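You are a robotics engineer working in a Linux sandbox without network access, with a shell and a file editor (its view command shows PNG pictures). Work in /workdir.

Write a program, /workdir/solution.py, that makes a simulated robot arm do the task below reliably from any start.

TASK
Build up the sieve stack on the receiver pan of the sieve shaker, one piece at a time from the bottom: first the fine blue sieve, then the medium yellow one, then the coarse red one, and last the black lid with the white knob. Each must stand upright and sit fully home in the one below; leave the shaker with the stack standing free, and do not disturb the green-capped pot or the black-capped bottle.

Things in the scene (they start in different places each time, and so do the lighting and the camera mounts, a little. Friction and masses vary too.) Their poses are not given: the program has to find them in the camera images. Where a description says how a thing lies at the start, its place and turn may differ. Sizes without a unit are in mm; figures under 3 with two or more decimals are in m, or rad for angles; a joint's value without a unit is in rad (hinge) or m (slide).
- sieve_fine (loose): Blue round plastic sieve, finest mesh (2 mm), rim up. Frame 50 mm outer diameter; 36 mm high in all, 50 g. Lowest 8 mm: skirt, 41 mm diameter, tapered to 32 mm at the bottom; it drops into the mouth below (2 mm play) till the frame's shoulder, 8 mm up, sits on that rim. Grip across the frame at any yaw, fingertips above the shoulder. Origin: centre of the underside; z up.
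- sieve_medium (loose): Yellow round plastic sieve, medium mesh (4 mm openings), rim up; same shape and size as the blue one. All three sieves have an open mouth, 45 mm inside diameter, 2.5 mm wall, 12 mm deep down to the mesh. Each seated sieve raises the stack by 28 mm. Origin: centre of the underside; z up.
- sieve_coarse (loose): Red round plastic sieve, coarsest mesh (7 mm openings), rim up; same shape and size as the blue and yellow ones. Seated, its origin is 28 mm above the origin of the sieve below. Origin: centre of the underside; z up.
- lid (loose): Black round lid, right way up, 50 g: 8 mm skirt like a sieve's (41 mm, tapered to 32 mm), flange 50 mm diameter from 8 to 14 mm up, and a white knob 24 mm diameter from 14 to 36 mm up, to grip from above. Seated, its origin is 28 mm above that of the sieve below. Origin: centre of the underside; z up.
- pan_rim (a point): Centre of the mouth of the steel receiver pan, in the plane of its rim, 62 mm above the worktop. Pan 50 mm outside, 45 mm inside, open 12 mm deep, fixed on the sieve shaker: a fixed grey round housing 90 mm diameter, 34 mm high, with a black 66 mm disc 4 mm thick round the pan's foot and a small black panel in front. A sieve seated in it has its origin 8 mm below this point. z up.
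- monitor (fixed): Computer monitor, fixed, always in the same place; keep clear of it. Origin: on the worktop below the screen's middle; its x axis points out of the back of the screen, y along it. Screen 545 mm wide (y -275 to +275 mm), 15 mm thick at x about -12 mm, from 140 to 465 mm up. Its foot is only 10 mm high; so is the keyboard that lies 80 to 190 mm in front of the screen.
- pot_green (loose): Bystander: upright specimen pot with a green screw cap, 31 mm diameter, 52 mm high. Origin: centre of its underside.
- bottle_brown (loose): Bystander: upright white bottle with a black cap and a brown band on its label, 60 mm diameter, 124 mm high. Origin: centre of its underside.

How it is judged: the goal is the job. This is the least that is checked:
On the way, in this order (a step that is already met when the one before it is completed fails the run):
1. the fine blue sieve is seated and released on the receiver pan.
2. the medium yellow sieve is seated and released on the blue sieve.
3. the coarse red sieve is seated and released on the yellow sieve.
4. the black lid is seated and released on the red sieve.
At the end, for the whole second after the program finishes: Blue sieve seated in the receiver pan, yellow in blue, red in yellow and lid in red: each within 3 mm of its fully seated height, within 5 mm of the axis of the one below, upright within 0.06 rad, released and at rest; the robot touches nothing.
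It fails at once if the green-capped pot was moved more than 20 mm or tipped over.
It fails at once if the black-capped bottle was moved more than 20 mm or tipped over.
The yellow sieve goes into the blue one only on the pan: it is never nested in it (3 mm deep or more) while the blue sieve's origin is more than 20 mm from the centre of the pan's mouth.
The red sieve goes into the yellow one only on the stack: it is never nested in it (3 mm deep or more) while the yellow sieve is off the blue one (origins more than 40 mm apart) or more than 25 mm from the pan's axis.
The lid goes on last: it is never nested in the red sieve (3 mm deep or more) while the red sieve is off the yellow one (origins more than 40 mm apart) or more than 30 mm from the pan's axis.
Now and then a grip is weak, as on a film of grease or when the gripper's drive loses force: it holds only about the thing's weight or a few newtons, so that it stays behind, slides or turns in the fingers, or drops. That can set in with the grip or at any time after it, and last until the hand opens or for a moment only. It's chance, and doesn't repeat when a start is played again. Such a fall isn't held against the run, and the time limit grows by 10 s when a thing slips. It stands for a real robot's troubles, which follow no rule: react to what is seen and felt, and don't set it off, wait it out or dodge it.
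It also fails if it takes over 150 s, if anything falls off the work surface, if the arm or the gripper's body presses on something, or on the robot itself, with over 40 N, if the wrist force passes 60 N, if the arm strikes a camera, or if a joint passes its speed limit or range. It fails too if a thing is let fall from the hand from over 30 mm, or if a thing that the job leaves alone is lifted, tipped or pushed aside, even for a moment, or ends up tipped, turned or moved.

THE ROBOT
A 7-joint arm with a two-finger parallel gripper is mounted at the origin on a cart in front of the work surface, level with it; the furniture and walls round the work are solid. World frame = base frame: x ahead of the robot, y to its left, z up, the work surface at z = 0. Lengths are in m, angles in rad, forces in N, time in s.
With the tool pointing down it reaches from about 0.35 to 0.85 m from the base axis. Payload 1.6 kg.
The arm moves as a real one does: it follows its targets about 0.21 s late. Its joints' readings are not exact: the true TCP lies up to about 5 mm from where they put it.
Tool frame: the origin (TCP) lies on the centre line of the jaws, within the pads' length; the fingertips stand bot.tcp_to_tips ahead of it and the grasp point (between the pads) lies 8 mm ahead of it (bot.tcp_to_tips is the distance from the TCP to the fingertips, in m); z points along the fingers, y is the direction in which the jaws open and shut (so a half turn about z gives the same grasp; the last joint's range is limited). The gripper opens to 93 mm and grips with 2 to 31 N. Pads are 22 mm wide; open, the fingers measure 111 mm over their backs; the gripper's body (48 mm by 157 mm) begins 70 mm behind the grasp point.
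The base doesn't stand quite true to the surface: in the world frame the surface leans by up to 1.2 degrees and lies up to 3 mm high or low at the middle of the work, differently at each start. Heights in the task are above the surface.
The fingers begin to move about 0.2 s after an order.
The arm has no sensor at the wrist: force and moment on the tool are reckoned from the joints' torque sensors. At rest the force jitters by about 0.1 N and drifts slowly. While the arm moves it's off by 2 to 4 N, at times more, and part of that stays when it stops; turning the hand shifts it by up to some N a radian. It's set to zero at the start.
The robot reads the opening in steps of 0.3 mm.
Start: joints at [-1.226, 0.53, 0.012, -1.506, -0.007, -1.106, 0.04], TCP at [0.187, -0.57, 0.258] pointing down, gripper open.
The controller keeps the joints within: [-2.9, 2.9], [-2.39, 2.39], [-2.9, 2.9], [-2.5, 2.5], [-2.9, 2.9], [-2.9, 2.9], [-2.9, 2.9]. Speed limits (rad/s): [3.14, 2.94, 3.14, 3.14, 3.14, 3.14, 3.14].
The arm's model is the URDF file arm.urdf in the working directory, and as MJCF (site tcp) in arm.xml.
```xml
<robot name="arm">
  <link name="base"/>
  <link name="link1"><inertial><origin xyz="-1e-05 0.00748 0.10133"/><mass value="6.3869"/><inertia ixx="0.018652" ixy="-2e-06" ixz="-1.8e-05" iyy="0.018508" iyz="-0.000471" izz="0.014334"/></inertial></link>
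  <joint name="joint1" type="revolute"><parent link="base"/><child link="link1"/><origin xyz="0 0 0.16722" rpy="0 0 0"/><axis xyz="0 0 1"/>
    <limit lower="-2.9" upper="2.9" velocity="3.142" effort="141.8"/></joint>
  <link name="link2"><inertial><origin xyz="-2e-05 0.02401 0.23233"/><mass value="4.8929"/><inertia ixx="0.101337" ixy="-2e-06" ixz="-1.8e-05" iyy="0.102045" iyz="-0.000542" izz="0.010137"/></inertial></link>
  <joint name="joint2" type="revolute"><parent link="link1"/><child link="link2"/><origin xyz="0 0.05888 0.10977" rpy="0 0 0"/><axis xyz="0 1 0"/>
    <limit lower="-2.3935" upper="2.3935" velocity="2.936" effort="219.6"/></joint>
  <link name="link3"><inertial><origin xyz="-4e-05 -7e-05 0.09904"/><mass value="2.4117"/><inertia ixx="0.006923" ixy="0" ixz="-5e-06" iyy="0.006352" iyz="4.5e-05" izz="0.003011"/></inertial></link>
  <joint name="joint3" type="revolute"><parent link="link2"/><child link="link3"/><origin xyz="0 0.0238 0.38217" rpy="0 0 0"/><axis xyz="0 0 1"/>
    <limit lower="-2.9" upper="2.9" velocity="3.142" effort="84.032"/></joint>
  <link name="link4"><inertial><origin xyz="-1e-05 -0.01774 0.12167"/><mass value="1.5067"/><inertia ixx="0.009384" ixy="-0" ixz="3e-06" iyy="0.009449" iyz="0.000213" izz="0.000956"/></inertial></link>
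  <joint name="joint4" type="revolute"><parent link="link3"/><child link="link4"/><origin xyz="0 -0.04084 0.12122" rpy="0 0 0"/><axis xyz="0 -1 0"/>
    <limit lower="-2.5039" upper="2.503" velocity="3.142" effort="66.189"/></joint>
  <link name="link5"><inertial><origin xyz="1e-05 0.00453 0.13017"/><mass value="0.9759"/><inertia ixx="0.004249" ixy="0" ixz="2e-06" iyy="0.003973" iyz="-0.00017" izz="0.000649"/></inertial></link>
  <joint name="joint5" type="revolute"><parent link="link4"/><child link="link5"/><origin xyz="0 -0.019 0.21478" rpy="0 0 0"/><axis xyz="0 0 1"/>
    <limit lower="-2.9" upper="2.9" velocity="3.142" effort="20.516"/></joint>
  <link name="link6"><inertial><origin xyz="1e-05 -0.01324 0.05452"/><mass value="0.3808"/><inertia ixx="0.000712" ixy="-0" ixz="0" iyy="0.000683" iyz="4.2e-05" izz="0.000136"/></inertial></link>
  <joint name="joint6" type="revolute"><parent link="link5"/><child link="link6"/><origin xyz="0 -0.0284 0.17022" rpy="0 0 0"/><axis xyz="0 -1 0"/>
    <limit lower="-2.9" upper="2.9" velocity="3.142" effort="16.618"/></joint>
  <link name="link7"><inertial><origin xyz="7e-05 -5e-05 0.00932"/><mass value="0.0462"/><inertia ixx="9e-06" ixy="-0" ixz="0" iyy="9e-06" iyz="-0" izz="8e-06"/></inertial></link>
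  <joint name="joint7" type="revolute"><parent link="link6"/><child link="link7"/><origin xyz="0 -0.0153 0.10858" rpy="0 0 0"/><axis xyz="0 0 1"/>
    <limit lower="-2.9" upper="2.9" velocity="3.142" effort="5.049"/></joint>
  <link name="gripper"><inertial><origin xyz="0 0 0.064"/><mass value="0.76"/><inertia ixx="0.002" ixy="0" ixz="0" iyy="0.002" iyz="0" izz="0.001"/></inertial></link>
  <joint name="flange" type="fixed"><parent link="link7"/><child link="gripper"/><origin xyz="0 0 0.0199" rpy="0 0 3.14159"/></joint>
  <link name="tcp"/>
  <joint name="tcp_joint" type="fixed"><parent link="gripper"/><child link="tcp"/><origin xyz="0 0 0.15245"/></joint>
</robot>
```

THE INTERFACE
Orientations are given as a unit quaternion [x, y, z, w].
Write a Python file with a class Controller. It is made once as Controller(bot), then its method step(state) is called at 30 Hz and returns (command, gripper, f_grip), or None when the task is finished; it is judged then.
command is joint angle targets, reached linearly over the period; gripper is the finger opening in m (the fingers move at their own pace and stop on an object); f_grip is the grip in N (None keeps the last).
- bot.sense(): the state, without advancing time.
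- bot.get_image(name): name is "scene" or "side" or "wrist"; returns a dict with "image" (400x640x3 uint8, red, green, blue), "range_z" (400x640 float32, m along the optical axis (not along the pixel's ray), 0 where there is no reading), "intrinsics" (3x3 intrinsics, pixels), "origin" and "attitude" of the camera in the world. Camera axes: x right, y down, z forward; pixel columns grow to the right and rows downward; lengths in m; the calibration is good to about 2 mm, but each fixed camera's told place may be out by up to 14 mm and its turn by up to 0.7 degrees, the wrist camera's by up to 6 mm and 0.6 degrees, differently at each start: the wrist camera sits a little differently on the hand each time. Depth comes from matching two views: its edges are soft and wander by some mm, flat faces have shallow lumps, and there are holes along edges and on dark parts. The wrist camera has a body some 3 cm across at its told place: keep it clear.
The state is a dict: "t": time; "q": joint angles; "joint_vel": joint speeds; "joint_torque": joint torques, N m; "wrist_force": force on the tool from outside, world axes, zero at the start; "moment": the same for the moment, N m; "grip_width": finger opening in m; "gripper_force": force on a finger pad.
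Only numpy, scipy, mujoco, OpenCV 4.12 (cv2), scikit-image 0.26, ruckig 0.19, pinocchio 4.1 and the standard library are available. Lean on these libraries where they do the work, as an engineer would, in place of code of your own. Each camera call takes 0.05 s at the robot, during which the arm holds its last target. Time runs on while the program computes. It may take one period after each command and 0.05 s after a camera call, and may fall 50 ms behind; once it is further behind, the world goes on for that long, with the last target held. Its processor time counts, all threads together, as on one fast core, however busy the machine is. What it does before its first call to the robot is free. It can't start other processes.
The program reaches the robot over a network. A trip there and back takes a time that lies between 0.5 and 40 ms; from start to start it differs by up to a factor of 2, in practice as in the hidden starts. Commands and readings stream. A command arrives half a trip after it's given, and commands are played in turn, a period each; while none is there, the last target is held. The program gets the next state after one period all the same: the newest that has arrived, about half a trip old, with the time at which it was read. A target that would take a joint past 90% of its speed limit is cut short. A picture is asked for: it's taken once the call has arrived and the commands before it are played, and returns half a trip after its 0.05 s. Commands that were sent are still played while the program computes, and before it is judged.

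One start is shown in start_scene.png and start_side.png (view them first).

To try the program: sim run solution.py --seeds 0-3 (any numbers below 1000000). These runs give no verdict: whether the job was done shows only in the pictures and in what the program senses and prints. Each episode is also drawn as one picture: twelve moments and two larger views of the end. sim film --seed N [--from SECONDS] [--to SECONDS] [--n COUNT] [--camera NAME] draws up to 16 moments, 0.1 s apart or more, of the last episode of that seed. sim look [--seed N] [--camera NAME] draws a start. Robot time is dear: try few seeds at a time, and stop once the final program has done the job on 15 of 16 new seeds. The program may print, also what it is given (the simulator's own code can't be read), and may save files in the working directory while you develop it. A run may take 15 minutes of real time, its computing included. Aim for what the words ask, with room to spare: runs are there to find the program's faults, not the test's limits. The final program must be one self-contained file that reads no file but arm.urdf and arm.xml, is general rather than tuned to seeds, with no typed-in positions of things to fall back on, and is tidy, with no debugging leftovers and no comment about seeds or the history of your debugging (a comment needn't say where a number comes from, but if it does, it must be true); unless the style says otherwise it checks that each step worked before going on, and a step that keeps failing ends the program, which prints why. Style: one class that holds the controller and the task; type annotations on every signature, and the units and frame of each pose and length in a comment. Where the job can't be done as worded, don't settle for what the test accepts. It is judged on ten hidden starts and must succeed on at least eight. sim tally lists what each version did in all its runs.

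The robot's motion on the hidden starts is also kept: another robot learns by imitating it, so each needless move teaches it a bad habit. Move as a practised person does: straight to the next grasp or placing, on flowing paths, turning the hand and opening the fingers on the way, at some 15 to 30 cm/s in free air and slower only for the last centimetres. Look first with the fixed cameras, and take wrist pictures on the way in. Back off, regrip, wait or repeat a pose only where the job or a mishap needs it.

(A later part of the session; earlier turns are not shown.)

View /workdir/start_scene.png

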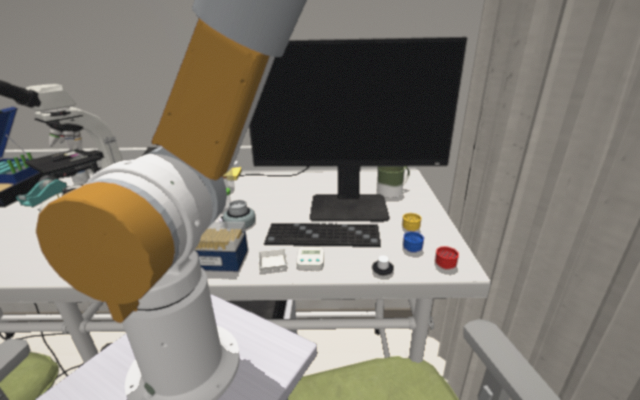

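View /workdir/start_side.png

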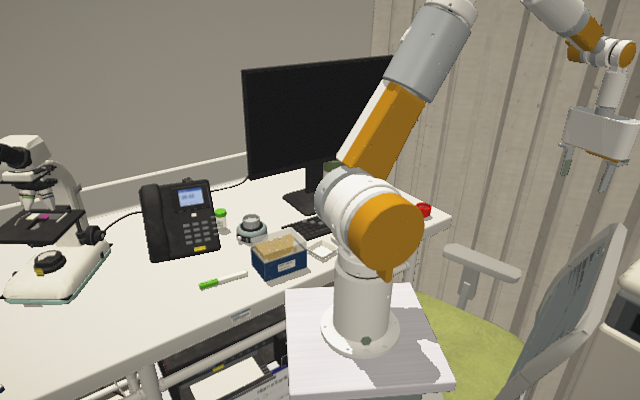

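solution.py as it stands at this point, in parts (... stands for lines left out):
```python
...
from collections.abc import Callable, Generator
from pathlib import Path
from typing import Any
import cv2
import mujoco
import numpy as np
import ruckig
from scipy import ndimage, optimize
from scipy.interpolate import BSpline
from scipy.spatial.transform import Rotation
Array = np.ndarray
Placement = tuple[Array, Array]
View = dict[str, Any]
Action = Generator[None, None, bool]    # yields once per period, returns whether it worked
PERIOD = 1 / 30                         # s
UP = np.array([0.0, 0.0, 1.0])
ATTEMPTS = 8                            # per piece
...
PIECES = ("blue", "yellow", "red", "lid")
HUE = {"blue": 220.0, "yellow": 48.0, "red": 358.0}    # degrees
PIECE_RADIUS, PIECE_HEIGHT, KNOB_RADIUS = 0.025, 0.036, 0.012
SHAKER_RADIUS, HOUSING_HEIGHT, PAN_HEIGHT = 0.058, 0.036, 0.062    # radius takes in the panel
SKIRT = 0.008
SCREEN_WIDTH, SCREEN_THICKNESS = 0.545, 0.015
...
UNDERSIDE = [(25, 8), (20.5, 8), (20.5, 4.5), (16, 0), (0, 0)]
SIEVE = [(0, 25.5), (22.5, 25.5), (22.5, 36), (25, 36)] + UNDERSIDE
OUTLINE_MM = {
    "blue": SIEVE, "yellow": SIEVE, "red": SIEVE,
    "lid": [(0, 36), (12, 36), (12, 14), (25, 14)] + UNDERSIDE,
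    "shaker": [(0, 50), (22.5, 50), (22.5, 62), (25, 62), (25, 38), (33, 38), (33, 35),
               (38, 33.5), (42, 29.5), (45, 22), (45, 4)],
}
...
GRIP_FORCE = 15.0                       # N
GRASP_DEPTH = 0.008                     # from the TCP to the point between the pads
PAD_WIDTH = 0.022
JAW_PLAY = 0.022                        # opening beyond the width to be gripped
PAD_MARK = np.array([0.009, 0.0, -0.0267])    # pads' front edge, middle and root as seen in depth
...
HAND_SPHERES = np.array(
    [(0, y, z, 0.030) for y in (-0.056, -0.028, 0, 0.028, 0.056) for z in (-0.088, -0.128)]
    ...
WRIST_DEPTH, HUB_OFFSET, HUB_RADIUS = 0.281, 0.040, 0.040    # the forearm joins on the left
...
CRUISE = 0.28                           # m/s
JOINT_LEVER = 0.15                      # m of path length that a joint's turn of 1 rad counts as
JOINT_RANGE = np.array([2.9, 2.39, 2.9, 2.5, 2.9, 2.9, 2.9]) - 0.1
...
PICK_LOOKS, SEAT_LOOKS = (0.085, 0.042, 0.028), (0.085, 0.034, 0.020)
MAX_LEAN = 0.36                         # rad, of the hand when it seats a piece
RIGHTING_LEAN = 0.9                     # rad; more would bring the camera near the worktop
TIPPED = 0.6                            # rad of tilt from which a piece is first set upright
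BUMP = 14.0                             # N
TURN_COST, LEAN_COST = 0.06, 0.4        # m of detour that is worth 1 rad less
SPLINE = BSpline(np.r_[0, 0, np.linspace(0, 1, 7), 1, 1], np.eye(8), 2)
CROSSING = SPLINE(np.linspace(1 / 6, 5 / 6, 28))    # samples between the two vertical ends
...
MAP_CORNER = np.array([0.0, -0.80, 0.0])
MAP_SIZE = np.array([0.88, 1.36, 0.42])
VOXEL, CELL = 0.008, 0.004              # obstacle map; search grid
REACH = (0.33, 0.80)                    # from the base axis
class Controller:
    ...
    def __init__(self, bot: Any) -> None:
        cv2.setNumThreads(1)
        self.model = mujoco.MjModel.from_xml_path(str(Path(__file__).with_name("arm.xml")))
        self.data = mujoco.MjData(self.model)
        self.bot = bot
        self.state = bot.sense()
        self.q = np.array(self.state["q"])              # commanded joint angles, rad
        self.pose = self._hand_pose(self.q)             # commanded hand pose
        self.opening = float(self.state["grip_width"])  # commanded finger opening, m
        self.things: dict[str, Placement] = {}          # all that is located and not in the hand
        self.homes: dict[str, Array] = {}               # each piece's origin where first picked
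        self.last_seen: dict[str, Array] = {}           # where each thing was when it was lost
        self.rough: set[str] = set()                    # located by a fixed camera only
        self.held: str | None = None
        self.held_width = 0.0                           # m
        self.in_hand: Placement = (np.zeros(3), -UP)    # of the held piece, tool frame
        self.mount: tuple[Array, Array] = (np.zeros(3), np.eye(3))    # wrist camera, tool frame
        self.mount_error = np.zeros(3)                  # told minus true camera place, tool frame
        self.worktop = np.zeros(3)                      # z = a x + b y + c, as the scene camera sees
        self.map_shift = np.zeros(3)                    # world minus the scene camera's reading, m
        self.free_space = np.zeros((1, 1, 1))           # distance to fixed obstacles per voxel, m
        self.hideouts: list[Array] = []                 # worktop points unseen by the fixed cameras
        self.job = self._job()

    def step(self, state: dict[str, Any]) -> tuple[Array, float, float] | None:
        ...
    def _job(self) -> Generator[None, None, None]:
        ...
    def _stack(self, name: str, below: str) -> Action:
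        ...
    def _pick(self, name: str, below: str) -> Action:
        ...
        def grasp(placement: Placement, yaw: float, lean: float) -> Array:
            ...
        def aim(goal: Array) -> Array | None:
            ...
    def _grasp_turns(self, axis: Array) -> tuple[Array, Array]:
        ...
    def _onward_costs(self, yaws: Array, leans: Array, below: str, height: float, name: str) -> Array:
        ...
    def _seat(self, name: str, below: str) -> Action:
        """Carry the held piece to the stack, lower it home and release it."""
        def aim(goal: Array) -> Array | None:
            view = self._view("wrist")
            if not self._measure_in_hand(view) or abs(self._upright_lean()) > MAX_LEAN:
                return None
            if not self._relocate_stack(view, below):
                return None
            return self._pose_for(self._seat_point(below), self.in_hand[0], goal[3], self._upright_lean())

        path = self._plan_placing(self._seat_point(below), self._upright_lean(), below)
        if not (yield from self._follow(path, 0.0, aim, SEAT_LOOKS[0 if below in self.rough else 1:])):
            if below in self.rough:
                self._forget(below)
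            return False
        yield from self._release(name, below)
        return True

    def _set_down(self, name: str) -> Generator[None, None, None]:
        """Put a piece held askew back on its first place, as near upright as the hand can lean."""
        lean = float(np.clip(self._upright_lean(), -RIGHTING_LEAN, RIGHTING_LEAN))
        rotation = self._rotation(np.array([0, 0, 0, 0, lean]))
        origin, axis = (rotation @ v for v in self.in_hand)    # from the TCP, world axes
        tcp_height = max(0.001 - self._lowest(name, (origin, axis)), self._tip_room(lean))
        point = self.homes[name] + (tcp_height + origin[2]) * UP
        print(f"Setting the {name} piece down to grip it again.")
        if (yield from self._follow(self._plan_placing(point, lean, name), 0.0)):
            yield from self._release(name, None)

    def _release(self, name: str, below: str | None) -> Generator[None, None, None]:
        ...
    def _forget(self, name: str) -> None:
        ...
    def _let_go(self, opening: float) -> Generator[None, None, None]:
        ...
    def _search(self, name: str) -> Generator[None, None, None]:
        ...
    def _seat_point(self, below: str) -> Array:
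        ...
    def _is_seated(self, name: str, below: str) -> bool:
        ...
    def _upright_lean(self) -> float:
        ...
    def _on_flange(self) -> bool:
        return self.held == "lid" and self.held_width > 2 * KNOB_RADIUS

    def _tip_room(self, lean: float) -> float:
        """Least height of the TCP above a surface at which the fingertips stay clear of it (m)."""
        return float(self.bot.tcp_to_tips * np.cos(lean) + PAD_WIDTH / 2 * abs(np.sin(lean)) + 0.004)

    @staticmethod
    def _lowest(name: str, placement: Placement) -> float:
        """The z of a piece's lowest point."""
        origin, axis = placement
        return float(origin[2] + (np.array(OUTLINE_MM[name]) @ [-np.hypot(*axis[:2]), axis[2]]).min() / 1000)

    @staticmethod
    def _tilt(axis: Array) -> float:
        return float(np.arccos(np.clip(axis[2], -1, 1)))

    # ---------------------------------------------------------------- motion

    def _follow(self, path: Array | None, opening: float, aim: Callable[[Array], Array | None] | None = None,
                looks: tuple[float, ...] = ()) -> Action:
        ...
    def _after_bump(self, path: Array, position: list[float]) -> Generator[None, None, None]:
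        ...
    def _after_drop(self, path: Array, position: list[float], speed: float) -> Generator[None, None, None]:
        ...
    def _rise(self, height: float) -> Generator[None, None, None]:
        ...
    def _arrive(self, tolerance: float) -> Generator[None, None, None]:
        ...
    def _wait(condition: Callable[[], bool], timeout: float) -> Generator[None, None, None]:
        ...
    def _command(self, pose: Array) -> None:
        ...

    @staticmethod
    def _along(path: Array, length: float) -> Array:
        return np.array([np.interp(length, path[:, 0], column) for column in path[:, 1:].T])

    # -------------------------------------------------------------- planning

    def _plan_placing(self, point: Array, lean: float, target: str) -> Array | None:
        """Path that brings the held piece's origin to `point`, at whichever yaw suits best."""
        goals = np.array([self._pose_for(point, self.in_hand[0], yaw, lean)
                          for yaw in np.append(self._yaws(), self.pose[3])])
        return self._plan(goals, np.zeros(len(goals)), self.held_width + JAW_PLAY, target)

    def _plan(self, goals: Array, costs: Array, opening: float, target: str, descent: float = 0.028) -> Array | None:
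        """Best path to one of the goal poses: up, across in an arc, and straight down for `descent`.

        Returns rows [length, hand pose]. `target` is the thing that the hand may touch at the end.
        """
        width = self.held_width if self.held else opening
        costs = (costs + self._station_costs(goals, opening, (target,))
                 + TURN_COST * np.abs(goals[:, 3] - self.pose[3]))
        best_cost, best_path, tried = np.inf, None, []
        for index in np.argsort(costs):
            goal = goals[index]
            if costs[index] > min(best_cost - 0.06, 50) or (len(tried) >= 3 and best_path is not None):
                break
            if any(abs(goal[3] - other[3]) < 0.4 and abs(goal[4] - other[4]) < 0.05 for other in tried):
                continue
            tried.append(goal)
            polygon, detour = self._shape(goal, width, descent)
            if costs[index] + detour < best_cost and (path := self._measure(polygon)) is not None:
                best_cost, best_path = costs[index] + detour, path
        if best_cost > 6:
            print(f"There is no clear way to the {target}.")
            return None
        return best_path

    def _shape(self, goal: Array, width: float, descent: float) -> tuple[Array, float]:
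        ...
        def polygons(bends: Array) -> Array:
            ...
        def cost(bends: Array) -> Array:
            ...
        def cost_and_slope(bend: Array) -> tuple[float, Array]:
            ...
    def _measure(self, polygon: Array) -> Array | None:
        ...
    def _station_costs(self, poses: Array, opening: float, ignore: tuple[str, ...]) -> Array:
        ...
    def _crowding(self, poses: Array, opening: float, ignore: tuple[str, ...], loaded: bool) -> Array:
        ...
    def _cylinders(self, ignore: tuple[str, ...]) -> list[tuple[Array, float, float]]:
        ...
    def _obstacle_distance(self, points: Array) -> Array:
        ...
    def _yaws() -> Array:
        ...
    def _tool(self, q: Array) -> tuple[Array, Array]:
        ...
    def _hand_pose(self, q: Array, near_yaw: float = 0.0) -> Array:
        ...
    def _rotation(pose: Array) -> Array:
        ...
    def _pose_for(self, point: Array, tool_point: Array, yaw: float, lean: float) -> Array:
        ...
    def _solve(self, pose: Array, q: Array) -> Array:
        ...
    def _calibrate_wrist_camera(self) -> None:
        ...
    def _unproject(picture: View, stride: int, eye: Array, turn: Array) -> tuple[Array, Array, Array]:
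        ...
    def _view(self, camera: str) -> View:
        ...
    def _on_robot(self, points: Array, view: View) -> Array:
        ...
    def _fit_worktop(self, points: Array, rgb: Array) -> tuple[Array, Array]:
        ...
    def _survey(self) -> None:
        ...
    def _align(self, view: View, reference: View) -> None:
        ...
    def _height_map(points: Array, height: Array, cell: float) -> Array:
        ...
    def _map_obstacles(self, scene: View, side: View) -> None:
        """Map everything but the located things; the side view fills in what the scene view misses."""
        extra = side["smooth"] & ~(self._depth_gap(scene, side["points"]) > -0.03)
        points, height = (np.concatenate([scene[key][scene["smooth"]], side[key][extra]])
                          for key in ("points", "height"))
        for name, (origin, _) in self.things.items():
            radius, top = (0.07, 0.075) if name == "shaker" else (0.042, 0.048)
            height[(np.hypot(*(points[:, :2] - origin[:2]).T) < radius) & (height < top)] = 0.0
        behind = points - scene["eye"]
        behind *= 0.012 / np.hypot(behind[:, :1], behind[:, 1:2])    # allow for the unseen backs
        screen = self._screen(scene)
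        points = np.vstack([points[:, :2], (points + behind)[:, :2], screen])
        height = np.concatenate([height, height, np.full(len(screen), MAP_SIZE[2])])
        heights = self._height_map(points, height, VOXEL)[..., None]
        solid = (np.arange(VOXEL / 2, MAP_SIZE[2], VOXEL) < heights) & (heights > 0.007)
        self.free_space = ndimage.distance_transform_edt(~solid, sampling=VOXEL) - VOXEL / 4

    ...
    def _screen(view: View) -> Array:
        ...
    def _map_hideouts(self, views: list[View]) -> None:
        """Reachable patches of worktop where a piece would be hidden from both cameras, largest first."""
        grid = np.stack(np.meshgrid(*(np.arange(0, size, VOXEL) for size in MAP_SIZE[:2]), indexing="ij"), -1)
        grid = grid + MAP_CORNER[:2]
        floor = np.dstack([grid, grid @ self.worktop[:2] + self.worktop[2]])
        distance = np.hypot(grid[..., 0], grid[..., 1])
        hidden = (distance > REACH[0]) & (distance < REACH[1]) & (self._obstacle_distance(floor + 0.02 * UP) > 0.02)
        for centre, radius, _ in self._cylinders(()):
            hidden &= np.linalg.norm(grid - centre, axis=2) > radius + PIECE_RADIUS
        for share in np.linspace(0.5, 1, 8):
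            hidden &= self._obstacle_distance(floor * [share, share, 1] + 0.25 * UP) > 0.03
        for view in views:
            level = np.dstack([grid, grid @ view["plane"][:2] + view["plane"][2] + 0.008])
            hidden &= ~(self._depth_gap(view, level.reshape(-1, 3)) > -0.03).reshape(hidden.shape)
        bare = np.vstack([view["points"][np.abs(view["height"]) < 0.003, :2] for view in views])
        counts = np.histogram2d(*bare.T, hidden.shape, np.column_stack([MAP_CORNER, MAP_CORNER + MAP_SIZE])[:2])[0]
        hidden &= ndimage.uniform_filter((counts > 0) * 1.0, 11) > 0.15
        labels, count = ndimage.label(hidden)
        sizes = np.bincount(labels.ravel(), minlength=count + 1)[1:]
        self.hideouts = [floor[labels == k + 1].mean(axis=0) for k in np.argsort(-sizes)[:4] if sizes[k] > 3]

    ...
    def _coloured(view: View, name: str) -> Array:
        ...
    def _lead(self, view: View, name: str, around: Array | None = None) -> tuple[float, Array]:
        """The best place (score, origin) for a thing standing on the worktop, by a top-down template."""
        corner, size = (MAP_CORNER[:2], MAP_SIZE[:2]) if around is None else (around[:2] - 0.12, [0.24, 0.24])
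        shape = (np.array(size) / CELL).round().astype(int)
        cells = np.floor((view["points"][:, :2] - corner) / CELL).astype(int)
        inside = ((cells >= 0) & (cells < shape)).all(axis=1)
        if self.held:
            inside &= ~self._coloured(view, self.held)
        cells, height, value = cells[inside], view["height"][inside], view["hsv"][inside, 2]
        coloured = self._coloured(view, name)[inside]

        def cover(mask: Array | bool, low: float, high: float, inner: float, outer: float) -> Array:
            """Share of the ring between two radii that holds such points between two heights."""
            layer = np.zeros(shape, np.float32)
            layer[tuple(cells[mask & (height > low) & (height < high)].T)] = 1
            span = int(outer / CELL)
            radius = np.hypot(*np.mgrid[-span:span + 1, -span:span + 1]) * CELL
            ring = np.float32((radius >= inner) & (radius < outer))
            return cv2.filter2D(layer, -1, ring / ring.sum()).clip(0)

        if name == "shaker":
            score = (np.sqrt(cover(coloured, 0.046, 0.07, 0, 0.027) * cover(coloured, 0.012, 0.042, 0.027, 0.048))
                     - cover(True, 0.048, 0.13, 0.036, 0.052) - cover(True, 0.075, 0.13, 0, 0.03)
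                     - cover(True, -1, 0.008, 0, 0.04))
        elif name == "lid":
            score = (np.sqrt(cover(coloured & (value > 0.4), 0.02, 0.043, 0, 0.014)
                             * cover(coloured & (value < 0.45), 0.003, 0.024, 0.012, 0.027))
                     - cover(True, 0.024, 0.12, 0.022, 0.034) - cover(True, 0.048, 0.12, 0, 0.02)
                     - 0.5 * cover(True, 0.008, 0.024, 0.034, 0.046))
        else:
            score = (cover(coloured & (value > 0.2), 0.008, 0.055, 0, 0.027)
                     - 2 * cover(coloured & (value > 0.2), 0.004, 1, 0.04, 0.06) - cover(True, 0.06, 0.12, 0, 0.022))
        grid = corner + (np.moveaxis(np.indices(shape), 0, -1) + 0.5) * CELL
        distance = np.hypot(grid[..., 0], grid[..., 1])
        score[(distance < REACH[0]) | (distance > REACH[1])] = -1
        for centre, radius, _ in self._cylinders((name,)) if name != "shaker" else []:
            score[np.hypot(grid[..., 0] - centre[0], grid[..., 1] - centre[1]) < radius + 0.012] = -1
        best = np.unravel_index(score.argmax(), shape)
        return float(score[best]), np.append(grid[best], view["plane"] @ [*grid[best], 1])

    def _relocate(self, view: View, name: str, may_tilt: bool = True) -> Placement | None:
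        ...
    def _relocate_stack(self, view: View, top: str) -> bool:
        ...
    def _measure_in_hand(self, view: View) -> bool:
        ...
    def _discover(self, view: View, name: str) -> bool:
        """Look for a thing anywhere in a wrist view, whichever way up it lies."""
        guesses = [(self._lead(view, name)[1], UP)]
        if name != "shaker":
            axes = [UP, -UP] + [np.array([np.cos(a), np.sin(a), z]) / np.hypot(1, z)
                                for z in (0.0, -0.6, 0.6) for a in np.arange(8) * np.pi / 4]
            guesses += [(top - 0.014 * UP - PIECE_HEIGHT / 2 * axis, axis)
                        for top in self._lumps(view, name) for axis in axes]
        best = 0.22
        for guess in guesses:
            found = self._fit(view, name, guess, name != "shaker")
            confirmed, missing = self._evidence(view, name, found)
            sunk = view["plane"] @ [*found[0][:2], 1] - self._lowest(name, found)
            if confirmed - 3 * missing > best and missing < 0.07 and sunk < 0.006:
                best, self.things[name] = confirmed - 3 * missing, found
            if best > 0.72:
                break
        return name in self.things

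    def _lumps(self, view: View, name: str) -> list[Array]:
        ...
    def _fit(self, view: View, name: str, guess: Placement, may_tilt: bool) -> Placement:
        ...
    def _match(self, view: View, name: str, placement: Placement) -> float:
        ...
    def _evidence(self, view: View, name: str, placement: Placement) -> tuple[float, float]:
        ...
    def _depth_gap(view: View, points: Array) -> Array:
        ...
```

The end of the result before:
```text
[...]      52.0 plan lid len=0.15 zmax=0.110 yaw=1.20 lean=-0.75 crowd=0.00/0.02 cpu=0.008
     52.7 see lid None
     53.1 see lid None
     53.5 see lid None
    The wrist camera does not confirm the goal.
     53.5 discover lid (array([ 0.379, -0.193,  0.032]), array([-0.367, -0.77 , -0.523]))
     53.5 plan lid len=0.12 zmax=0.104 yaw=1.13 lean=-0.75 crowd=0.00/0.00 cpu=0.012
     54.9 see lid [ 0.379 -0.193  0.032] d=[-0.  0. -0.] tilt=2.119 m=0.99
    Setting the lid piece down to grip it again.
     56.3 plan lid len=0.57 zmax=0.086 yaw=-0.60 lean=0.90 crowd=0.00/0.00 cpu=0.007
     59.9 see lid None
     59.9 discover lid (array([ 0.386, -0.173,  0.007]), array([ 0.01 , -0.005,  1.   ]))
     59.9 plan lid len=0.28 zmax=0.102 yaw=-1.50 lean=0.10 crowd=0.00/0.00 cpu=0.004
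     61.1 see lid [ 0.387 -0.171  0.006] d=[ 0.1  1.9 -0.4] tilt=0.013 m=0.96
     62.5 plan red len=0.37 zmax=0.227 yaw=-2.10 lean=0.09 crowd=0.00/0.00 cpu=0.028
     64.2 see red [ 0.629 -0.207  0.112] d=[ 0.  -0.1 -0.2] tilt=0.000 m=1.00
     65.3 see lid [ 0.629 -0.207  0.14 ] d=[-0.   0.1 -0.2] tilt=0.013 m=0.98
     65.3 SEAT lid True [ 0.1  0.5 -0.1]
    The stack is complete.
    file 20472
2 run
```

```bash
cd /workdir; python - <<'E'
s=open('solution.py').read()
def rep(a,b):
    global s
    assert s.count(a)==1,a
    s=s.replace(a,b)
def between(a,b,new):
    global s
    i=s.index(a);j=s.index(b,i);s=s[:i]+new+s[j:]
rep("        best = 0.22\n","        best = 0.22 if name in HUE else 0.45            # a sieve on its side hides much of itself\n")
rep('''        guesses = [(self._lead(view, name)[1], UP)]
''','''        score, lead = self._lead(view, name)
        guesses = [(lead, UP)] if score > 0.15 else []
''')
rep('''        return name in self.things
''','''        if name in self.things:
            self._update_free_space()
        return name in self.things
''')
between('''        for name, (origin, _) in self.things.items():
            radius, top = (0.07''',"        behind = points","")
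between("        heights = self._height_map(points, height, VOXEL)","    @staticmethod\n    def _screen",'''        self.heights = self._height_map(points, height, VOXEL)
        self._update_free_space()

    def _update_free_space(self) -> None:
        """Take the located things out of the height map and compute the distances to what remains."""
        grid = self._grid(MAP_CORNER[:2], self.heights.shape, VOXEL) + self.map_shift[:2]
        for name, (origin, _) in self.things.items():
            radius, top = (0.075, 0.075) if name == "shaker" else (0.048, 0.048)
            self.heights[(np.linalg.norm(grid - origin[:2], axis=2) < radius) & (self.heights < top)] = 0.0
        heights = self.heights[..., None]
        solid = (np.arange(VOXEL / 2, MAP_SIZE[2], VOXEL) < heights) & (heights > 0.007)
        self.free_space = ndimage.distance_transform_edt(~solid, sampling=VOXEL) - VOXEL / 4

    @staticmethod
    def _grid(corner: Array, shape: tuple[int, ...], cell: float) -> Array:
        """The centres (x, y) of a map's cells."""
        return corner + (np.moveaxis(np.indices(shape), 0, -1) + 0.5) * cell

''')
rep('''        if name in self.things:
            self._update_free_space()''','''        if name in self.things and name not in self.homes:
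            self._update_free_space()''')
rep('"""Map everything but the located things; the side','"""Map the obstacles; the side')
between("        grid = np.stack(np.meshgrid(","        floor =","        grid = self._grid(MAP_CORNER[:2], self.heights.shape, VOXEL)\n")
rep("grid = corner + (np.moveaxis(np.indices(shape), 0, -1) + 0.5) * CELL","grid = self._grid(corner, tuple(shape), CELL)")
rep("        self.free_space = np.zeros","        self.heights = np.zeros((1, 1))                 # of the fixed obstacles per map cell, m\n        self.free_space = np.zeros")
rep("point = self.homes[name] + (tcp_height + origin[2]) * UP","points = [home + (tcp_height + origin[2]) * UP for home in self.homes.values()]")
rep("self._plan_placing(point, lean, name)","self._plan_placing(points, lean, name)")
rep("self._plan_placing(self._seat_point(below),","self._plan_placing([self._seat_point(below)],")
rep("Put a piece held askew back on its first place,","Put a piece held askew on a vacated place,")
between("    def _plan_placing","    def _plan(self",'''    def _plan_placing(self, points: list[Array], lean: float, target: str) -> Array | None:
        """Path that brings the held piece's origin to one of `points`, at whichever yaw suits best."""
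        goals = np.array([self._pose_for(point, self.in_hand[0], yaw, lean)
                          for point in points for yaw in np.append(self._yaws(), self.pose[3])])
        distances = np.linalg.norm(goals[:, :2] - self.pose[:2], axis=1)
        return self._plan(goals, distances - distances.min(), self.held_width + JAW_PLAY, target)

''')
rep("if any(abs(goal[3] - other[3]) < 0.4 and abs(goal[4] - other[4]) < 0.05 for other in tried):","if any((np.abs(goal - other) < [0.04, 0.04, 0.04, 0.4, 0.05]).all() for other in tried):")
open('solution.py','w').write(s)
E
cat solution.py; awk 'length>120' solution.py | wc -l
```

```text
"""Build the sieve stack on the shaker's pan: blue, yellow, red, then the lid.

The fixed cameras give rough places and an obstacle map. Each move is one spline, chosen for
clearance, whose end is corrected from a wrist picture taken on the way in. Every thing is a
solid of revolution and is located by fitting its outline to the depth image.

Units are m, rad, N and s. Positions are in the world frame unless marked "tool frame".
A hand pose is [x, y, z, yaw, lean]: the TCP's position, the heading of the tool's x axis (the
camera's side), and the turn about the jaw axis from pointing down (+ tips the wrist towards
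the camera's side). A placement is (origin, axis): the centre of a thing's underside and its
unit z axis.
"""
from collections.abc import Callable, Generator
from pathlib import Path
from typing import Any

import cv2
import mujoco
import numpy as np
import ruckig
from scipy import ndimage, optimize
from scipy.interpolate import BSpline
from scipy.spatial.transform import Rotation

Array = np.ndarray
Placement = tuple[Array, Array]
View = dict[str, Any]
Action = Generator[None, None, bool]    # yields once per period, returns whether it worked

PERIOD = 1 / 30                         # s
UP = np.array([0.0, 0.0, 1.0])
ATTEMPTS = 8                            # per piece

# Things. Lengths in m, in each thing's own frame.
PIECES = ("blue", "yellow", "red", "lid")
HUE = {"blue": 220.0, "yellow": 48.0, "red": 358.0}    # degrees
PIECE_RADIUS, PIECE_HEIGHT, KNOB_RADIUS = 0.025, 0.036, 0.012
SHAKER_RADIUS, HOUSING_HEIGHT, PAN_HEIGHT = 0.058, 0.036, 0.062    # radius takes in the panel
SKIRT = 0.008
SCREEN_WIDTH, SCREEN_THICKNESS = 0.545, 0.015
# Outlines as (radius, height) in mm, from the middle of the top outwards and down.
UNDERSIDE = [(25, 8), (20.5, 8), (20.5, 4.5), (16, 0), (0, 0)]
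SIEVE = [(0, 25.5), (22.5, 25.5), (22.5, 36), (25, 36)] + UNDERSIDE
OUTLINE_MM = {
    "blue": SIEVE, "yellow": SIEVE, "red": SIEVE,
    "lid": [(0, 36), (12, 36), (12, 14), (25, 14)] + UNDERSIDE,
    "shaker": [(0, 50), (22.5, 50), (22.5, 62), (25, 62), (25, 38), (33, 38), (33, 35),
               (38, 33.5), (42, 29.5), (45, 22), (45, 4)],
}

# Hand. Lengths in m, tool frame.
GRIP_FORCE = 15.0                       # N
GRASP_DEPTH = 0.008                     # from the TCP to the point between the pads
PAD_WIDTH = 0.022
JAW_PLAY = 0.022                        # opening beyond the width to be gripped
PAD_MARK = np.array([0.009, 0.0, -0.0267])    # pads' front edge, middle and root as seen in depth
# Spheres (x, y, z, radius) round the gripper's body, the wrist and the camera.
HAND_SPHERES = np.array(
    [(0, y, z, 0.030) for y in (-0.056, -0.028, 0, 0.028, 0.056) for z in (-0.088, -0.128)]
    + [(0, 0, -0.19, 0.032), (0, 0, -0.281, 0.038), (0.079, 0.018, -0.133, 0.024)])
WRIST_DEPTH, HUB_OFFSET, HUB_RADIUS = 0.281, 0.040, 0.040    # the forearm joins on the left

# Motion.
CRUISE = 0.28                           # m/s
JOINT_LEVER = 0.15                      # m of path length that a joint's turn of 1 rad counts as
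JOINT_RANGE = np.array([2.9, 2.39, 2.9, 2.5, 2.9, 2.9, 2.9]) - 0.1
# Distances (m) before a path's end at which wrist pictures may be taken.
PICK_LOOKS, SEAT_LOOKS = (0.085, 0.042, 0.028), (0.085, 0.034, 0.020)
MAX_LEAN = 0.36                         # rad, of the hand when it seats a piece
RIGHTING_LEAN = 0.9                     # rad; more would bring the camera near the worktop
TIPPED = 0.6                            # rad of tilt from which a piece is first set upright
BUMP = 14.0                             # N
TURN_COST, LEAN_COST = 0.06, 0.4        # m of detour that is worth 1 rad less
SPLINE = BSpline(np.r_[0, 0, np.linspace(0, 1, 7), 1, 1], np.eye(8), 2)
CROSSING = SPLINE(np.linspace(1 / 6, 5 / 6, 28))    # samples between the two vertical ends

# Maps of the space ahead of the arm (m); heights are above the worktop.
MAP_CORNER = np.array([0.0, -0.80, 0.0])
MAP_SIZE = np.array([0.88, 1.36, 0.42])
VOXEL, CELL = 0.008, 0.004              # obstacle map; search grid
REACH = (0.33, 0.80)                    # from the base axis


class Controller:
    """Perception, planning and the task, which runs as a generator resumed once per period."""

    def __init__(self, bot: Any) -> None:
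        cv2.setNumThreads(1)
        self.model = mujoco.MjModel.from_xml_path(str(Path(__file__).with_name("arm.xml")))
        self.data = mujoco.MjData(self.model)
        self.bot = bot
        self.state = bot.sense()
        self.q = np.array(self.state["q"])              # commanded joint angles, rad
        self.pose = self._hand_pose(self.q)             # commanded hand pose
        self.opening = float(self.state["grip_width"])  # commanded finger opening, m
        self.things: dict[str, Placement] = {}          # all that is located and not in the hand
        self.homes: dict[str, Array] = {}               # each piece's origin where first picked
        self.last_seen: dict[str, Array] = {}           # where each thing was when it was lost
        self.rough: set[str] = set()                    # located by a fixed camera only
        self.held: str | None = None
        self.held_width = 0.0                           # m
        self.in_hand: Placement = (np.zeros(3), -UP)    # of the held piece, tool frame
        self.mount: tuple[Array, Array] = (np.zeros(3), np.eye(3))    # wrist camera, tool frame
        self.mount_error = np.zeros(3)                  # told minus true camera place, tool frame
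        self.worktop = np.zeros(3)                      # z = a x + b y + c, as the scene camera sees
        self.map_shift = np.zeros(3)                    # world minus the scene camera's reading, m
        self.heights = np.zeros((1, 1))                 # of the fixed obstacles per map cell, m
        self.free_space = np.zeros((1, 1, 1))           # distance to fixed obstacles per voxel, m
        self.hideouts: list[Array] = []                 # worktop points unseen by the fixed cameras
        self.job = self._job()

    def step(self, state: dict[str, Any]) -> tuple[Array, float, float] | None:
        self.state = state
        try:
            next(self.job)
        except StopIteration:
            return None
        except RuntimeError as reason:
            print(f"Stopped: {reason}")
            return None
        return self.q.copy(), self.opening, GRIP_FORCE

    # ------------------------------------------------------------------ task

    def _job(self) -> Generator[None, None, None]:
        self._calibrate_wrist_camera()
        self._survey()
        for below, name in zip(("shaker",) + PIECES, PIECES):
            for _ in range(ATTEMPTS):
                if (yield from self._stack(name, below)):
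                    break
            else:
                raise RuntimeError(f"the {name} piece is not seated after {ATTEMPTS} attempts")
        yield from self._rise(0.06)
        yield from self._arrive(0.003)
        print("The stack is complete.")

    def _stack(self, name: str, below: str) -> Action:
        """One attempt, from whatever state the piece is in, to get it seated on `below`."""
        if below not in self.things:
            yield from self._search(below)
        if self.held is None:
            if name not in self.things:
                yield from self._search(name)
            if self._is_seated(name, below):
                return True
            if not (yield from self._pick(name, below)):
                return False
        if abs(self._upright_lean()) > MAX_LEAN or self._on_flange():
            yield from self._set_down(name)
            return False
        if not (yield from self._seat(name, below)):
            return False
        if not self._is_seated(name, below):
            print(f"The {name} piece is not home after its release.")
            return False
        return True

    def _pick(self, name: str, below: str) -> Action:
        """Grip a piece, with the hand leaning so that the piece can be brought upright."""
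        origin, axis = self.things[name]
        tilt = self._tilt(axis)
        by_knob = name == "lid" and tilt < TIPPED
        width = 2 * (KNOB_RADIUS if by_knob else PIECE_RADIUS)
        # Height of the grasp point up the piece, m. A tipped lid is gripped across its flange.
        height = ((0.030, 0.011) if name == "lid" else (0.027, 0.022))[tilt >= TIPPED]
        opening = width + JAW_PLAY

        def grasp(placement: Placement, yaw: float, lean: float) -> Array:
            pose = self._pose_for(placement[0] + height * placement[1], GRASP_DEPTH * UP, yaw, lean)
            pose[2] = max(pose[2], self._lowest(name, placement) + self._tip_room(lean))
            return pose

        def aim(goal: Array) -> Array | None:
            found = self._relocate(self._view("wrist"), name)
            if found is None or np.linalg.norm(found[1] - axis) > 0.3:
                return None
            return grasp(found, *goal[3:])

        turns, carry_leans = self._grasp_turns(axis)
        goals = np.array([grasp((origin, axis), *turn) for turn in turns])
        if tilt < TIPPED:
            costs = LEAN_COST * np.abs(carry_leans) + self._onward_costs(goals[:, 3], carry_leans, below, height, name)
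        else:
            costs = LEAN_COST * np.abs(turns[:, 1]) + (np.abs(carry_leans) - 0.8).clip(0)
        path = self._plan(goals, costs, opening, name)
        if not (yield from self._follow(path, opening, aim, PICK_LOOKS)):
            self._forget(name)
            return False
        self.opening = 0.0
        yield from self._wait(lambda: self.state["gripper_force"] > 0.7 * GRIP_FORCE, 0.7)
        if abs(self.state["grip_width"] - width) > 0.005:
            print(f"The fingers missed the {name} piece.")
            yield from self._let_go(opening)
            self._forget(name)
            return False
        origin, axis = self.things.pop(name)
        self.homes.setdefault(name, origin)
        rotation = self._rotation(self.pose)
        self.held, self.held_width = name, width
        self.in_hand = (rotation.T @ (origin - self.pose[:3]), rotation.T @ axis)
        return True

    def _grasp_turns(self, axis: Array) -> tuple[Array, Array]:
        """Ways (yaw, lean) to grip a piece with this axis, and each one's lean once it is upright."""
        tilt = self._tilt(axis)
        if tilt < 0.12:
            turns = np.array([(yaw, lean) for yaw in self._yaws() for lean in (0, 0.1, 0.2, 0.3)])
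            return turns, turns[:, 1]
        heading = np.arctan2(axis[1], axis[0])
        options = [(heading + k * np.pi, (-1) ** k) for k in range(-2, 3)]
        if tilt > 2.9:
            options = [(yaw, sign) for yaw in self._yaws() for sign in (1, -1)]
        table = np.array([(yaw, sign * lean, sign * (lean - tilt)) for yaw, sign in options
                          for lean in np.linspace(0, min(tilt, RIGHTING_LEAN), 7)])
        return table[:, :2], table[:, 2]

    def _onward_costs(self, yaws: Array, leans: Array, below: str, height: float, name: str) -> Array:
        """Cost of going on to the stack from grasps at these yaws, `height` up the piece."""
        point = self._seat_point(below) + height * UP
        costs = np.zeros(len(yaws))
        for lean in np.unique(leans):
            poses = np.array([self._pose_for(point, GRASP_DEPTH * UP, yaw, lean) for yaw in self._yaws()])
            there = self._station_costs(poses, 2 * PIECE_RADIUS + JAW_PLAY, (below, name))
            turning = np.abs(yaws[leans == lean, None] - poses[:, 3])
            costs[leans == lean] = (there + TURN_COST * turning).min(axis=1)
        return costs

    def _seat(self, name: str, below: str) -> Action:
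        """Carry the held piece to the stack, lower it home and release it."""
        def aim(goal: Array) -> Array | None:
            view = self._view("wrist")
            if not self._measure_in_hand(view) or abs(self._upright_lean()) > MAX_LEAN:
                return None
            if not self._relocate_stack(view, below):
                return None
            return self._pose_for(self._seat_point(below), self.in_hand[0], goal[3], self._upright_lean())

        path = self._plan_placing([self._seat_point(below)], self._upright_lean(), below)
        if not (yield from self._follow(path, 0.0, aim, SEAT_LOOKS[0 if below in self.rough else 1:])):
            if below in self.rough:
                self._forget(below)
            return False
        yield from self._release(name, below)
        return True

    def _set_down(self, name: str) -> Generator[None, None, None]:
        """Put a piece held askew on a vacated place, as near upright as the hand can lean."""
        lean = float(np.clip(self._upright_lean(), -RIGHTING_LEAN, RIGHTING_LEAN))
        rotation = self._rotation(np.array([0, 0, 0, 0, lean]))
        origin, axis = (rotation @ v for v in self.in_hand)    # from the TCP, world axes
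        tcp_height = max(0.001 - self._lowest(name, (origin, axis)), self._tip_room(lean))
        points = [home + (tcp_height + origin[2]) * UP for home in self.homes.values()]
        print(f"Setting the {name} piece down to grip it again.")
        if (yield from self._follow(self._plan_placing(points, lean, name), 0.0)):
            yield from self._release(name, None)

    def _release(self, name: str, below: str | None) -> Generator[None, None, None]:
        """Open the fingers and see where the piece has come to stand."""
        yield from self._arrive(0.002)
        rotation = self._rotation(self.pose)
        self.things[name] = (self.pose[:3] + rotation @ self.in_hand[0], rotation @ self.in_hand[1])
        yield from self._let_go(self.held_width + JAW_PLAY)
        view = self._view("wrist")
        if below is not None:
            self._relocate_stack(view, below)
        if self._relocate(view, name) is None:
            self._forget(name)

    def _forget(self, name: str) -> None:
        """Drop a thing's placement, so that it is searched for afresh."""
        self.last_seen[name] = self.things.pop(name)[0]
        self.rough.discard(name)

    def _let_go(self, opening: float) -> Generator[None, None, None]:
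        self.held, self.opening = None, opening
        yield from self._wait(lambda: self.state["grip_width"] > opening - 0.008, 0.9)

    def _search(self, name: str) -> Generator[None, None, None]:
        """Find a thing that is hidden or has been dropped: from here, else from above each lead."""
        if self._discover(self._view("wrist"), name):
            return
        for points in ([self.last_seen[name]] if name in self.last_seen else [], self.hideouts):
            scene, side = self._view("scene"), self._view("side")
            score, lead = max(self._lead(scene, name), self._lead(side, name), key=lambda lead: lead[0])
            for point in ([lead] if score > 0.3 else []) + points + self._lumps(scene, name)[:1]:
                goals = np.array([[*point[:2], point[2] + height, yaw, lean] for yaw in self._yaws()
< truncated lines 288-774 >
...) under the monitor's screen, both its ends extended by the width not seen."""
        points = view["points"][view["smooth"] & (view["height"] > 0.2) & (view["hsv"][:, 2] < 0.2), :2][::5]
        if len(points) < 200:
            raise RuntimeError("the monitor cannot be found")
        along, middle = cv2.fitLine(np.float32(points), cv2.DIST_WELSCH, 0.005, 0.001, 0.001).reshape(2, 2)
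        back = np.array([-along[1], along[0]])
        back *= np.sign(back @ (middle - view["eye"][:2]))
        first, last = np.percentile((points[np.abs((points - middle) @ back) < 0.01] - middle) @ along, [0.1, 99.9])
        lengths = np.arange(min(first, last - SCREEN_WIDTH), max(last, first + SCREEN_WIDTH) + CELL, CELL)
        return np.vstack([middle + depth * back + lengths[:, None] * along
                          for depth in np.linspace(0, SCREEN_THICKNESS, 4)])

    def _map_hideouts(self, views: list[View]) -> None:
        """Reachable patches of worktop where a piece would be hidden from both cameras, largest first."""
        grid = self._grid(MAP_CORNER[:2], self.heights.shape, VOXEL)
        floor = np.dstack([grid, grid @ self.worktop[:2] + self.worktop[2]])
        distance = np.hypot(grid[..., 0], grid[..., 1])
        hidden = (distance > REACH[0]) & (distance < REACH[1]) & (self._obstacle_distance(floor + 0.02 * UP) > 0.02)
        for centre, radius, _ in self._cylinders(()):
            hidden &= np.linalg.norm(grid - centre, axis=2) > radius + PIECE_RADIUS
        for share in np.linspace(0.5, 1, 8):
            hidden &= self._obstacle_distance(floor * [share, share, 1] + 0.25 * UP) > 0.03
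        for view in views:
            level = np.dstack([grid, grid @ view["plane"][:2] + view["plane"][2] + 0.008])
            hidden &= ~(self._depth_gap(view, level.reshape(-1, 3)) > -0.03).reshape(hidden.shape)
        bare = np.vstack([view["points"][np.abs(view["height"]) < 0.003, :2] for view in views])
        counts = np.histogram2d(*bare.T, hidden.shape, np.column_stack([MAP_CORNER, MAP_CORNER + MAP_SIZE])[:2])[0]
        hidden &= ndimage.uniform_filter((counts > 0) * 1.0, 11) > 0.15
        labels, count = ndimage.label(hidden)
        sizes = np.bincount(labels.ravel(), minlength=count + 1)[1:]
        self.hideouts = [floor[labels == k + 1].mean(axis=0) for k in np.argsort(-sizes)[:4] if sizes[k] > 3]

    @staticmethod
    def _coloured(view: View, name: str) -> Array:
        """Which of a view's points have a colour that the thing can have."""
        hue, saturation, value = view["hsv"].T
        if name in HUE:
            return (np.abs((hue - HUE[name] + 180) % 360 - 180) < 20) & (saturation > 0.45) & (value > 0.06)
        return (saturation < 0.4) | (value * saturation < 0.08)

    def _lead(self, view: View, name: str, around: Array | None = None) -> tuple[float, Array]:
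        """The best place (score, origin) for a thing standing on the worktop, by a top-down template."""
        corner, size = (MAP_CORNER[:2], MAP_SIZE[:2]) if around is None else (around[:2] - 0.12, [0.24, 0.24])
        shape = (np.array(size) / CELL).round().astype(int)
        cells = np.floor((view["points"][:, :2] - corner) / CELL).astype(int)
        inside = ((cells >= 0) & (cells < shape)).all(axis=1)
        if self.held:
            inside &= ~self._coloured(view, self.held)
        cells, height, value = cells[inside], view["height"][inside], view["hsv"][inside, 2]
        coloured = self._coloured(view, name)[inside]

        def cover(mask: Array | bool, low: float, high: float, inner: float, outer: float) -> Array:
            """Share of the ring between two radii that holds such points between two heights."""
            layer = np.zeros(shape, np.float32)
            layer[tuple(cells[mask & (height > low) & (height < high)].T)] = 1
            span = int(outer / CELL)
            radius = np.hypot(*np.mgrid[-span:span + 1, -span:span + 1]) * CELL
            ring = np.float32((radius >= inner) & (radius < outer))
            return cv2.filter2D(layer, -1, ring / ring.sum()).clip(0)

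        if name == "shaker":
            score = (np.sqrt(cover(coloured, 0.046, 0.07, 0, 0.027) * cover(coloured, 0.012, 0.042, 0.027, 0.048))
                     - cover(True, 0.048, 0.13, 0.036, 0.052) - cover(True, 0.075, 0.13, 0, 0.03)
                     - cover(True, -1, 0.008, 0, 0.04))
        elif name == "lid":
            score = (np.sqrt(cover(coloured & (value > 0.4), 0.02, 0.043, 0, 0.014)
                             * cover(coloured & (value < 0.45), 0.003, 0.024, 0.012, 0.027))
                     - cover(True, 0.024, 0.12, 0.022, 0.034) - cover(True, 0.048, 0.12, 0, 0.02)
                     - 0.5 * cover(True, 0.008, 0.024, 0.034, 0.046))
        else:
            score = (cover(coloured & (value > 0.2), 0.008, 0.055, 0, 0.027)
                     - 2 * cover(coloured & (value > 0.2), 0.004, 1, 0.04, 0.06) - cover(True, 0.06, 0.12, 0, 0.022))
        grid = self._grid(corner, tuple(shape), CELL)
        distance = np.hypot(grid[..., 0], grid[..., 1])
        score[(distance < REACH[0]) | (distance > REACH[1])] = -1
        for centre, radius, _ in self._cylinders((name,)) if name != "shaker" else []:
            score[np.hypot(grid[..., 0] - centre[0], grid[..., 1] - centre[1]) < radius + 0.012] = -1
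        best = np.unravel_index(score.argmax(), shape)
        return float(score[best]), np.append(grid[best], view["plane"] @ [*grid[best], 1])

    def _relocate(self, view: View, name: str, may_tilt: bool = True) -> Placement | None:
        """Refine a thing's placement from a wrist view; None if it is not seen near its last one."""
        known = self.things[name]
        rough = name in self.rough
        guesses = [self._lead(view, name, known[0])[1], known[0]] if rough else [known[0]]
        for guess in guesses:
            found = self._fit(view, name, (guess, known[1] if may_tilt else UP), may_tilt)
            if self._match(view, name, found) > 0.8:
                break
        else:
            return None
        if rough:
            shift = found[0] - known[0]
            if not self.map_shift.any() and np.linalg.norm(shift) < 0.03:
                self.map_shift = shift
                for other in self.rough:
                    self.things[other] = (self.things[other][0] + shift, UP)
            self.rough.remove(name)
        self.things[name] = found
        return found

    def _relocate_stack(self, view: View, top: str) -> bool:
        """Refine the stack up to `top`; where the held piece hides it, it goes with the shaker."""
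        before = self.things["shaker"][0]
        shaker = self._relocate(view, "shaker", False)
        if top == "shaker":
            return shaker is not None
        if shaker is not None:
            for name in PIECES[:PIECES.index(top) + 1]:
                self.things[name] = (self.things[name][0] + shaker[0] - before, UP)
        confirmed, missing = self._evidence(view, top, self.things[top])
        if confirmed + missing < 0.25 and missing < 0.05 and shaker is not None:
            return True
        return self._relocate(view, top, False) is not None

    def _measure_in_hand(self, view: View) -> bool:
        """Refine where the held piece sits in the fingers; it may have slid or turned."""
        position, rotation = view["tool"]
        for turn in (0.0, 0.5, -0.5, 1.1, -1.1):
            swing = Rotation.from_rotvec([0, turn, 0])
            origin = GRASP_DEPTH * UP + swing.apply(self.in_hand[0] - GRASP_DEPTH * UP)
            guess = (position + rotation @ origin, rotation @ swing.apply(self.in_hand[1]))
            found = self._fit(view, self.held, guess, True)
            if self._match(view, self.held, found) > 0.8:
                self.in_hand = (rotation.T @ (found[0] - position), rotation.T @ found[1])
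                return True
        return False

    def _discover(self, view: View, name: str) -> bool:
        """Look for a thing anywhere in a wrist view, whichever way up it lies."""
        score, lead = self._lead(view, name)
        guesses = [(lead, UP)] if score > 0.15 else []
        if name != "shaker":
            axes = [UP, -UP] + [np.array([np.cos(a), np.sin(a), z]) / np.hypot(1, z)
                                for z in (0.0, -0.6, 0.6) for a in np.arange(8) * np.pi / 4]
            guesses += [(top - 0.014 * UP - PIECE_HEIGHT / 2 * axis, axis)
                        for top in self._lumps(view, name) for axis in axes]
        best = 0.22 if name in HUE else 0.45            # a sieve on its side hides much of itself
        for guess in guesses:
            found = self._fit(view, name, guess, name != "shaker")
            confirmed, missing = self._evidence(view, name, found)
            sunk = view["plane"] @ [*found[0][:2], 1] - self._lowest(name, found)
            if confirmed - 3 * missing > best and missing < 0.07 and sunk < 0.006:
                best, self.things[name] = confirmed - 3 * missing, found
            if best > 0.72:
                break
        if name in self.things and name not in self.homes:
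            self._update_free_space()
        return name in self.things

    def _lumps(self, view: View, name: str) -> list[Array]:
        """Top centres of the largest clumps of the piece's colour that are neither mapped nor located."""
        chosen = self._coloured(view, name) & view["smooth"] & (view["height"] > 0.008)
        points = view["points"][chosen]
        new = (self._obstacle_distance(points) > 0.006) & (np.hypot(points[:, 0], points[:, 1]) > REACH[0] - 0.05)
        for centre, radius, top in self._cylinders((name,)):
            new &= (np.hypot(*(points[:, :2] - centre).T) > radius + 0.003) | (points[:, 2] > top + 0.004)
        points = points[new]
        cells = tuple(((points[:, :2] - MAP_CORNER[:2]) / CELL).astype(int).T)
        layer = np.zeros((MAP_SIZE[:2] / CELL).round().astype(int), bool)
        layer[cells] = True
        labels = ndimage.label(layer, np.ones((3, 3)))[0]
        sizes = np.bincount(labels.ravel())[1:]
        lumps = [points[labels[cells] == k + 1] for k in np.argsort(-sizes)[:3] if sizes[k] > 15]
        return [np.append(lump[:, :2].mean(axis=0), np.percentile(lump[:, 2], 75)) for lump in lumps]

    def _fit(self, view: View, name: str, guess: Placement, may_tilt: bool) -> Placement:
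        """Fit a thing's outline to a view's points: robust ICP on the faces turned to the camera."""
        origin, axis = guess
        outline = np.array(OUTLINE_MM[name]) / 1000
        edges = np.diff(outline, axis=0)
        normals = edges[:, ::-1] * [-1, 1] / np.linalg.norm(edges, axis=1, keepdims=True)
        extent = outline.max(axis=0)
        middle = origin + extent[1] / 2 * axis
        near = np.flatnonzero(np.abs(view["points"][:, 0] - middle[0]) < extent[0] + 0.025)
        near = near[np.linalg.norm(view["points"][near] - middle, axis=1) < extent[0] + 0.025]
        part = {"hsv": view["hsv"][near]}
        points = view["points"][near[self._coloured(part, name) & (view["height"][near] > 0.005)]]
        if len(points) < 30:
            return guess
        points = points[::max(1, len(points) // 400)]
        sight, index = view["eye"] - points, np.arange(len(points))
        scale, finest = 0.008, 0.001 if view["camera"] == "wrist" else 0.003    # outlier scales, m
        for iteration in range(30):
            arm = points - origin
            along = arm @ axis
            outward = arm - along[:, None] * axis
            radius = np.linalg.norm(outward, axis=1) + 1e-9
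            outward /= radius[:, None]
            offset = np.column_stack([radius, along])[:, None] - outline[:-1]
            offset -= ((offset * edges).sum(axis=2) / (edges ** 2).sum(axis=1)).clip(0, 1)[..., None] * edges
            facing = np.column_stack([(sight * outward).sum(axis=1), sight @ axis]) @ normals.T > 0
            distances = np.linalg.norm(offset, axis=2) + 1e-9
            nearest = np.where(facing, distances, 1.0).argmin(axis=1)
            distance = distances[index, nearest]
            direction = offset[index, nearest] / distance[:, None]
            direction = direction[:, :1] * outward + direction[:, 1:] * axis
            lever = np.cross(arm - extent[1] / 2 * axis, direction) * (may_tilt and iteration > 1)
            jacobian = np.hstack([direction, lever / PIECE_RADIUS])
            weighted = jacobian.T / (1 + (distance / scale) ** 2) ** 2
            move = np.linalg.solve(weighted @ jacobian + 0.3 * np.eye(6), weighted @ distance)
            turned = Rotation.from_rotvec(move[3:] / PIECE_RADIUS).apply(axis)
            origin, axis = origin + move[:3] + extent[1] / 2 * (axis - turned), turned
            if iteration > 1 and np.abs(move).max() < 0.06 * scale:
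                if scale <= finest:
                    break
                scale = max(finest, scale / 2)
        return origin, axis

    def _match(self, view: View, name: str, placement: Placement) -> float:
        """Share of the thing's unhidden surface that is found in place; low if little is unhidden."""
        confirmed, missing = self._evidence(view, name, placement)
        return confirmed / max(confirmed + missing, 0.2)

    def _evidence(self, view: View, name: str, placement: Placement) -> tuple[float, float]:
        """Shares of the surface facing the camera that the depth image confirms, and sees through."""
        origin, axis = placement
        outline = np.array(OUTLINE_MM[name]) / 1000
        samples = np.array([(*(a + share * (b - a)), a[1] - b[1], b[0] - a[0])
                            for a, b in zip(outline, outline[1:])
                            for share in np.linspace(0, 1, 2 + int(np.linalg.norm(b - a) / 0.003))[1:-1]])
        angles = np.arange(24) * np.pi / 12
        ring = np.column_stack([np.cos(angles), np.sin(angles)]) @ np.linalg.svd(axis[None])[2][1:]
        points, normals = ((samples[:, k, None, None] * ring + samples[:, k + 1, None, None] * axis).reshape(-1, 3)
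                           for k in (0, 2))
        sight = view["eye"] - origin - points
        cosine = (sight * normals).sum(axis=1) / np.linalg.norm(sight, axis=1) / np.linalg.norm(normals, axis=1)
        gap = self._depth_gap(view, origin + points[cosine > 0.3])
        return float(np.mean(np.abs(gap) < 0.003)), float(np.mean(gap > 0.005))

    @staticmethod
    def _depth_gap(view: View, points: Array) -> Array:
        """How far behind each world point the camera sees a surface (m); NaN where it has no reading."""
        depth, local = view["depth"], (points - view["eye"]) @ view["turn"]
        pixels = (local @ view["lens"].T)[:, :2] / local[:, 2:].clip(1e-3)
        inside = ((pixels > 0) & (pixels < np.array(depth.shape[::-1]) - 1)).all(axis=1)
        seen = np.zeros(len(points))
        seen[inside] = depth[tuple(pixels[inside, ::-1].round().astype(int).T)]
        return np.where(seen > 0, seen - local[:, 2], np.nan)
0
```

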